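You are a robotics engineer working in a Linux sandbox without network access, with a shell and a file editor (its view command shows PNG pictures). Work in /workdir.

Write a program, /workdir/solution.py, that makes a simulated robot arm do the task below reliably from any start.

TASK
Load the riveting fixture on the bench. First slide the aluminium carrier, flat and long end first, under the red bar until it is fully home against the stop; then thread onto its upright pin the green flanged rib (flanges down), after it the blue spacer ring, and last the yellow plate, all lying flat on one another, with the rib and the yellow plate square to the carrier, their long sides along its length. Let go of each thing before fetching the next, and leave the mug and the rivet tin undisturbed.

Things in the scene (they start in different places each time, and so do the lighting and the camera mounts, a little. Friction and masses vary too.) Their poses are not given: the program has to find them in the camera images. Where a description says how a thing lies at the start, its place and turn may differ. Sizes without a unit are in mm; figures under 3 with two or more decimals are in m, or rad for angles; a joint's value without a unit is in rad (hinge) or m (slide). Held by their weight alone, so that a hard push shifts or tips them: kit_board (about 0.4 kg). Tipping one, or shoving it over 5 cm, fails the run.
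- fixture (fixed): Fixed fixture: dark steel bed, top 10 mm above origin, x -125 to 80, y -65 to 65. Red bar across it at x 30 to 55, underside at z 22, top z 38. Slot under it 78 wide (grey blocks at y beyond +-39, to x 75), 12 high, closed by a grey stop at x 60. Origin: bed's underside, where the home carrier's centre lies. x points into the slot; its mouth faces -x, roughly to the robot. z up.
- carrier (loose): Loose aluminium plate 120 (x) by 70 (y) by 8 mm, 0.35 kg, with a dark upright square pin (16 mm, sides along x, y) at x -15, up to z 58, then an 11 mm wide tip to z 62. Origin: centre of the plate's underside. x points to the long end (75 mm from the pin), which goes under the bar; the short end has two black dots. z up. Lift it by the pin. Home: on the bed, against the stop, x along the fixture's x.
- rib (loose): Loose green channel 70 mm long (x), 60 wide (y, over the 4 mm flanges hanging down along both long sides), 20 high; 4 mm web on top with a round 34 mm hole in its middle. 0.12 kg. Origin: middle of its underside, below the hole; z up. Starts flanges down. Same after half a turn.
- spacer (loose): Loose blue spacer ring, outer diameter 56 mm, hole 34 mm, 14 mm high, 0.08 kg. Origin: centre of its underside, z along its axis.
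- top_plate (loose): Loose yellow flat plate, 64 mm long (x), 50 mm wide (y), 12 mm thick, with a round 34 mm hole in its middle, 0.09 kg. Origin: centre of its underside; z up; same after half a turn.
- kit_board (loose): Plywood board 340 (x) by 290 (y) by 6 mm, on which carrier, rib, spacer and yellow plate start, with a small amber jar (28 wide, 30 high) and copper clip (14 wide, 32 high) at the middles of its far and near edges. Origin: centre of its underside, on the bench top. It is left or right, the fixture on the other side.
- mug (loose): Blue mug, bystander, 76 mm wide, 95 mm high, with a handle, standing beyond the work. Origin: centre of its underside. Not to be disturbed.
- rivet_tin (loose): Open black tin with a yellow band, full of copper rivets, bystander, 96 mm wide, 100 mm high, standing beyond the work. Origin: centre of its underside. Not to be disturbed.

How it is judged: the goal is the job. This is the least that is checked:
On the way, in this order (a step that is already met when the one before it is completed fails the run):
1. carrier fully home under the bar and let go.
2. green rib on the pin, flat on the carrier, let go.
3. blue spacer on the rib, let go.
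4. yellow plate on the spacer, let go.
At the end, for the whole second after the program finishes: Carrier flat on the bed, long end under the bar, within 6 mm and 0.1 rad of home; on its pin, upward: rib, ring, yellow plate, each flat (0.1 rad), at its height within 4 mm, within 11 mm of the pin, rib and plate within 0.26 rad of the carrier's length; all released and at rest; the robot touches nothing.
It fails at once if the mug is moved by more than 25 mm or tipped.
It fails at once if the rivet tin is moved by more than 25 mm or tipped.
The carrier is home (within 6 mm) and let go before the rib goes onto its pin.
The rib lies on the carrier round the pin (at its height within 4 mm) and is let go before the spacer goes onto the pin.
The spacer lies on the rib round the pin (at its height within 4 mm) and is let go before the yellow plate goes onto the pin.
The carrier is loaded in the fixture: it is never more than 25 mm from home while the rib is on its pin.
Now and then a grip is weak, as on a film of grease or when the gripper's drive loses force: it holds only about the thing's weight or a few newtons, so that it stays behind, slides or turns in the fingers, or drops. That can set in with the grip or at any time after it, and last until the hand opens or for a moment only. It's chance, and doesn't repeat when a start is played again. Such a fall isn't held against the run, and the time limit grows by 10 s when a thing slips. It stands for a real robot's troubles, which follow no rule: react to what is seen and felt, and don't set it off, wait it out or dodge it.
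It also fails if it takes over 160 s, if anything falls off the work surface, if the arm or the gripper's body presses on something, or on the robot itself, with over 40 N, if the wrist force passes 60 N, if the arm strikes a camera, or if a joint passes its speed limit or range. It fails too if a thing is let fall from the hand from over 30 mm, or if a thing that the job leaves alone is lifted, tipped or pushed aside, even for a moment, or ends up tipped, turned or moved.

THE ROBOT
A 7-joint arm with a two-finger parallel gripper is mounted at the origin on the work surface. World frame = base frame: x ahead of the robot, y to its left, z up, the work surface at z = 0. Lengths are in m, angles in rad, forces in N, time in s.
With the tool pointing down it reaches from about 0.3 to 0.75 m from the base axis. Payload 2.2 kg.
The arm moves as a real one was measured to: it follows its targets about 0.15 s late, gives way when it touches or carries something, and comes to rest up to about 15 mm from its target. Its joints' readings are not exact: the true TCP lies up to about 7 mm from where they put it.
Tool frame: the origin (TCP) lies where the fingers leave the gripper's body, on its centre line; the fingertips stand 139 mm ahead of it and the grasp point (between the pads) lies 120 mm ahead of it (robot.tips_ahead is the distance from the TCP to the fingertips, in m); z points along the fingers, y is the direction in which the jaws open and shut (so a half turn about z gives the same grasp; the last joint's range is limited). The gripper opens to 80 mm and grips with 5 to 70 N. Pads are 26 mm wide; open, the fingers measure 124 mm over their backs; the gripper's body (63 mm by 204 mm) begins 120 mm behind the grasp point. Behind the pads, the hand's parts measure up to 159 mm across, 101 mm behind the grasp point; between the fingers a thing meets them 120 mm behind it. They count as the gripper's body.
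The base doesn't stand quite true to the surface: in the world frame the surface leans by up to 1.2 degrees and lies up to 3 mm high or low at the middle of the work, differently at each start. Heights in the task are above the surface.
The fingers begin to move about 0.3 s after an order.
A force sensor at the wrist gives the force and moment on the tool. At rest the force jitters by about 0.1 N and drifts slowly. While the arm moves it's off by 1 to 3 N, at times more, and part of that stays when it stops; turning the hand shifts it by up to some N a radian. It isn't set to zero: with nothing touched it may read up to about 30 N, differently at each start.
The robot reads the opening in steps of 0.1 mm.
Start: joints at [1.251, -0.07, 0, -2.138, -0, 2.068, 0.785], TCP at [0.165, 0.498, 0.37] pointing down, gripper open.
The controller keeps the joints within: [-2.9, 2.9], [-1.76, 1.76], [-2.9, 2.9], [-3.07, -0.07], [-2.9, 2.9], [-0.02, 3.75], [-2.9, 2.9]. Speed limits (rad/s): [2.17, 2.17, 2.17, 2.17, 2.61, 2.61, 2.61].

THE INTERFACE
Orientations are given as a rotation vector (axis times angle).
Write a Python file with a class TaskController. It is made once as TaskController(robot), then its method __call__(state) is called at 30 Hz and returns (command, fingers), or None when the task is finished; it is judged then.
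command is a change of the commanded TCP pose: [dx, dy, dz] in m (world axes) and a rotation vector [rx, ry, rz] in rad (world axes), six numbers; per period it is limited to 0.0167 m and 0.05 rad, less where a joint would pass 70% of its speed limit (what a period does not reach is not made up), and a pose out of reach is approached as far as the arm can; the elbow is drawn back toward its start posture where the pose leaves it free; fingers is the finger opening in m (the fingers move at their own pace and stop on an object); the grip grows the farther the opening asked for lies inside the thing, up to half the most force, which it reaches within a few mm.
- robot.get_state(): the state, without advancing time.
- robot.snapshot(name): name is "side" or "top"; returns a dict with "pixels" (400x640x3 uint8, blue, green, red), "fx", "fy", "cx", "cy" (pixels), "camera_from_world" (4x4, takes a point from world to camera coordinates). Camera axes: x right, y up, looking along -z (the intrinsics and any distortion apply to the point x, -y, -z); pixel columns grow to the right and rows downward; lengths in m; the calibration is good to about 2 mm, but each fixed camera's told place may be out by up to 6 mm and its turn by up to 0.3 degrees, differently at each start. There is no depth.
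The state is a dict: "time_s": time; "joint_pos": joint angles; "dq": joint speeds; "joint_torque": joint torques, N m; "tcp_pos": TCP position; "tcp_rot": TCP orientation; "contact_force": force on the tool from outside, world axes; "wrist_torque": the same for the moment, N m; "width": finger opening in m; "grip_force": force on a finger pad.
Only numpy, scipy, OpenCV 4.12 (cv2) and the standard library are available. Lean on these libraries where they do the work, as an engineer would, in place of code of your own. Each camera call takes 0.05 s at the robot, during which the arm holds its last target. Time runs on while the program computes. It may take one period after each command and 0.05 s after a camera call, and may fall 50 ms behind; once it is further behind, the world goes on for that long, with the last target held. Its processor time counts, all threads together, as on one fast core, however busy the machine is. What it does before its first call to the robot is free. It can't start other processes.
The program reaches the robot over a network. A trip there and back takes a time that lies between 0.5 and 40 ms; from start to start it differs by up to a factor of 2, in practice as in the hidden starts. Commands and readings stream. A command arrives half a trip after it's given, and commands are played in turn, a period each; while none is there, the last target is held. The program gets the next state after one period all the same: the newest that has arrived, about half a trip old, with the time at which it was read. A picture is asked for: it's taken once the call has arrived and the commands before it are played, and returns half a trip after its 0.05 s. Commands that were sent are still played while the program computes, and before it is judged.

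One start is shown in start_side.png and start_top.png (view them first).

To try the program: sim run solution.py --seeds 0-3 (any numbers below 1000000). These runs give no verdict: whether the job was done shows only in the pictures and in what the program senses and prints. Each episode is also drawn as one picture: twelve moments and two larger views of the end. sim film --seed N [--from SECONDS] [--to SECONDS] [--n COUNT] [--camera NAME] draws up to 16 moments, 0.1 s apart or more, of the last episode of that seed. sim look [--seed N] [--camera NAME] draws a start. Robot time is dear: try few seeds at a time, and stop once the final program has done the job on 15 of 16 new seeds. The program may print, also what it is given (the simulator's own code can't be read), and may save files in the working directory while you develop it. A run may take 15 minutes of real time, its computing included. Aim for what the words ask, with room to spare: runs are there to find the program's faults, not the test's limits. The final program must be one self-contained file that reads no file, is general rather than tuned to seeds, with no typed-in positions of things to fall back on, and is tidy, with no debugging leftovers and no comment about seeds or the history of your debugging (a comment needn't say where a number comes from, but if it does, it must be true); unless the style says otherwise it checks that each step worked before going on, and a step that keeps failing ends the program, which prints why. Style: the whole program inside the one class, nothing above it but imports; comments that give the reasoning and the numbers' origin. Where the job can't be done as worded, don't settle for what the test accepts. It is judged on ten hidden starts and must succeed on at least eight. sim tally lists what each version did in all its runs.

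View /workdir/start_side.png

View /workdir/start_top.png

```bash
cd /workdir; ls -la; sim --help; sim run --help; sim look --help; sim film --help; nproc; python3 -c "import cv2, scipy, numpy; print(cv2.__version__, scipy.__version__, numpy.__version__)"
```

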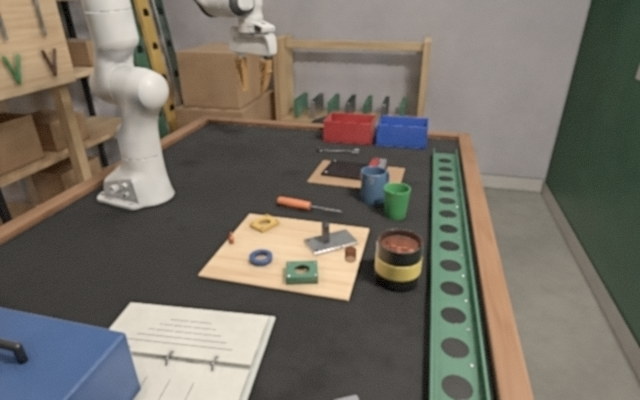

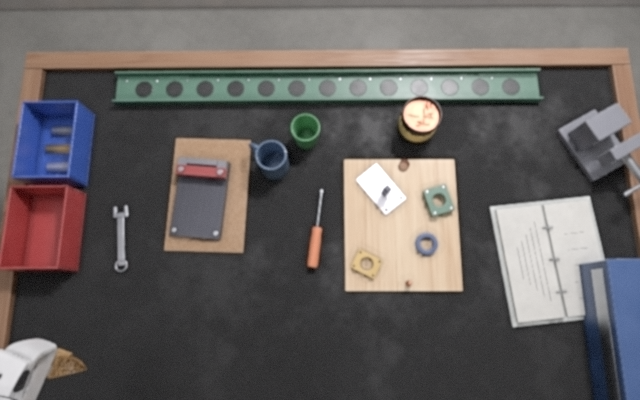

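```text
total 660
drwxr-xr-x  3 agent agent   4096 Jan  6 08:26 .
drwxr-xr-x 23 root  root    4096 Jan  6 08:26 ..
drwxr-xr-x  2 agent agent   4096 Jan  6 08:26 pics
-rw-r--r--  1 agent agent 330723 Jan  1  1970 start_side.png
-rw-r--r--  1 agent agent 330193 Jan  1  1970 start_top.png
usage: sim [-h] {run,look,film,tally} ...

positional arguments:
  {run,look,film,tally}

options:
  -h, --help            show this help message and exit
usage: sim run [-h] [--seeds SEEDS] [--film] program

positional arguments:
  program

options:
  -h, --help     show this help message and exit
  --seeds SEEDS
  --film
usage: sim look [-h] [--seed SEED] [--camera CAMERA]

options:
  -h, --help       show this help message and exit
  --seed SEED
  --camera CAMERA
usage: sim film [-h] [--seed SEED] [--from START] [--to STOP] [--n N]
                [--camera CAMERA]

options:
  -h, --help       show this help message and exit
  --seed SEED
  --from START
  --to STOP
  --n N
  --camera CAMERA
4
4.12.0 1.16.1 2.3.5
```

```bash
cd /workdir; sim look --seed 1; sim look --seed 2 --camera top; ls pics; sim tally
```

```text
picture: /workdir/pics/look_1.png
picture: /workdir/pics/look_2.png
look_1.png
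look_2.png
no runs yet
```

View /workdir/pics/look_1.png

View /workdir/pics/look_2.png

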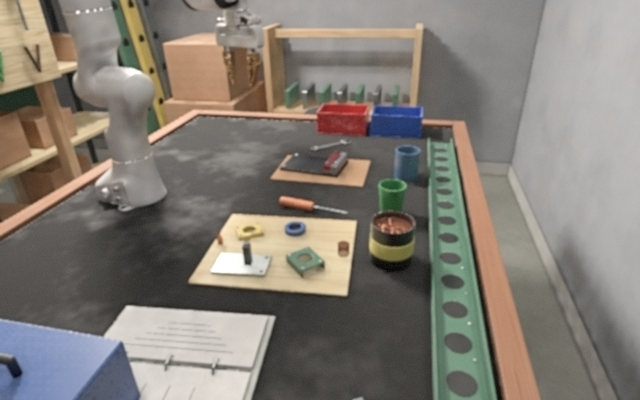

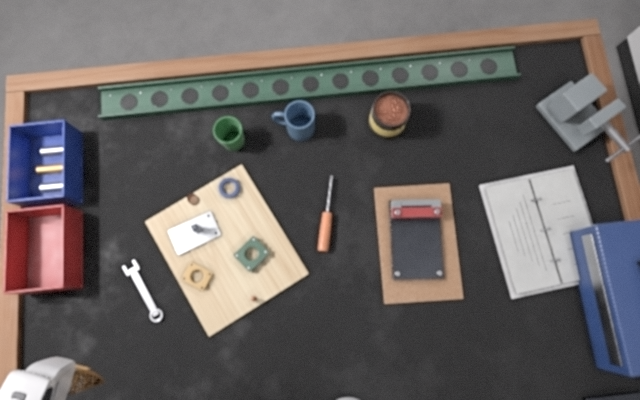

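```bash
cd /workdir; mkdir -p data; cat > grab.py <<'E'
import numpy as np, pickle, time, os
class TaskController:
    def __init__(s, robot):
        s.r=robot
    def __call__(s, st):
        d={'state':st,'tips':s.r.tips_ahead}
        for n in ('top','side'):
            d[n]=[s.r.snapshot(n) for _ in range(3)]
        k=len(os.listdir('data'))
        pickle.dump(d,open('data/g%d_%d.pkl'%(k,time.time_ns()%100000),'wb'))
        print(k, st, [a for a in dir(s.r) if not a.startswith('__')])
        print({k:v for k,v in d['top'][0].items() if k!='pixels'})
        print({k:v for k,v in d['side'][0].items() if k!='pixels'})
        return None
E
time sim run grab.py --seeds 0-1; ls data pics
```

```text
seed 0: ran (1.78 s)
  peaks (forces smoothed over 0.04 s; joint_speed as a share of its limit): {'wrist_N': 0.04, 'joint_speed': 0.0}
  printed:
    1 {'time_s': 0.0, 'joint_pos': array([ 1.25099305e+00, -6.70322152e-02,  1.35644182e-05, -2.13732653e+00,
           -3.58760222e-07,  2.06795404e+00,  7.85013335e-01]), 'dq': array([-0.00344197, -0.00153934, -0.00281162, -0.00023877,  0.0014173 ,
            0.00518205,  0.00072108]), 'joint_torque': array([-1.63289010e-01, -2.86515437e+01, -1.55373830e-01,  2.29303311e+01,
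            5.50389591e-01,  2.44620790e+00, -1.90386662e-02]), 'tcp_pos': array([0.16515069, 0.49870951, 0.36910107]), 'tcp_rot': array([ 2.54568967,  1.83859885, -0.00297765]), 'contact_force': array([ 3.13630956,  5.86855952, -9.81966687]), 'wrist_torque': array([ 0.14708451, -0.19056979, -0.0680648 ]), 'grip_force': 0.0, 'width': 0.080442} ['MotionError', 'get_state', 'snapshot', 'tips_ahead']
    {'fx': 457.4095478337769, 'fy': 457.4095478337769, 'cx': 323.3116185436122, 'cy': 201.10867420093933, 'camera_from_world': array([[-0.02607791, -0.99957183, -0.01327006,  0.01331473],
           [ 0.97914211, -0.0282161 ,  0.20120781, -0.5503511 ],
           [-0.20149609, -0.0077462 ,  0.97945869, -1.0711097 ],
           [ 0.        ,  0.        ,  0.        ,  1.        ]])}
    {'fx': 414.9776192562399, 'fy': 414.9776192562399, 'cx': 320.07770366709343, 'cy': 195.83767341071854, 'camera_from_world': array([[ 0.97320248,  0.22967549,  0.01122978, -0.54100661],
           [-0.11191239,  0.43041275,  0.89566762,  0.02374235],
           [ 0.20087946, -0.87292269,  0.44458229, -1.268033  ],
           [ 0.        ,  0.        ,  0.        ,  1.        ]])}
seed 1: ran (1.84 s)
  peaks (forces smoothed over 0.04 s; joint_speed as a share of its limit): {'wrist_N': 0.05, 'joint_speed': 0.0}
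  printed:
    0 {'time_s': 0.0, 'joint_pos': array([ 1.25100150e+00, -6.69978753e-02,  4.88882285e-06, -2.13732868e+00,
            2.28363733e-06,  2.06798283e+00,  7.84996408e-01]), 'dq': array([-0.00306991,  0.00053843,  0.00303123,  0.003274  ,  0.00181075,
            0.00285478,  0.00141809]), 'joint_torque': array([-4.96277265e-01, -2.81522522e+01, -4.83809763e-01,  2.31202112e+01,
            6.01791742e-01,  2.50750884e+00, -1.96056250e-02]), 'tcp_pos': array([0.1651523 , 0.49871489, 0.36908455]), 'tcp_rot': array([ 2.54567371,  1.83861727, -0.00299015]), 'contact_force': array([ 0.82987987, -5.70833863, -2.53520082]), 'wrist_torque': array([-0.06288952,  0.01483862, -0.0642791 ]), 'grip_force': 0.0, 'width': 0.080442} ['MotionError', 'get_state', 'snapshot', 'tips_ahead']
    {'fx': 457.4095478337769, 'fy': 457.4095478337769, 'cx': 323.3116185436122, 'cy': 201.10867420093933, 'camera_from_world': array([[-4.08008773e-02, -9.99138100e-01, -7.63843023e-03,
             3.65434484e-02],
           [ 9.80251691e-01, -4.15077852e-02,  1.93348714e-01,
            -5.46605792e-01],
           [-1.93499121e-01,  4.01213018e-04,  9.81100366e-01,
            -1.09694746e+00],
           [ 0.00000000e+00,  0.00000000e+00,  0.00000000e+00,
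             1.00000000e+00]])}
    {'fx': 414.9776192562399, 'fy': 414.9776192562399, 'cx': 320.07770366709343, 'cy': 195.83767341071854, 'camera_from_world': array([[ 0.97601765,  0.213661  , -0.04169549, -0.54237463],
           [-0.06341765,  0.46229559,  0.88445519, -0.00326874],
           [ 0.20824923, -0.86059965,  0.46475854, -1.26554745],
           [ 0.        ,  0.        ,  0.        ,  1.        ]])}
2 run
data:
g0_9356.pkl
g1_89707.pkl

pics:
look_1.png
look_2.png

real	0m6.423s
user	0m0.035s
sys	0m0.008s
```

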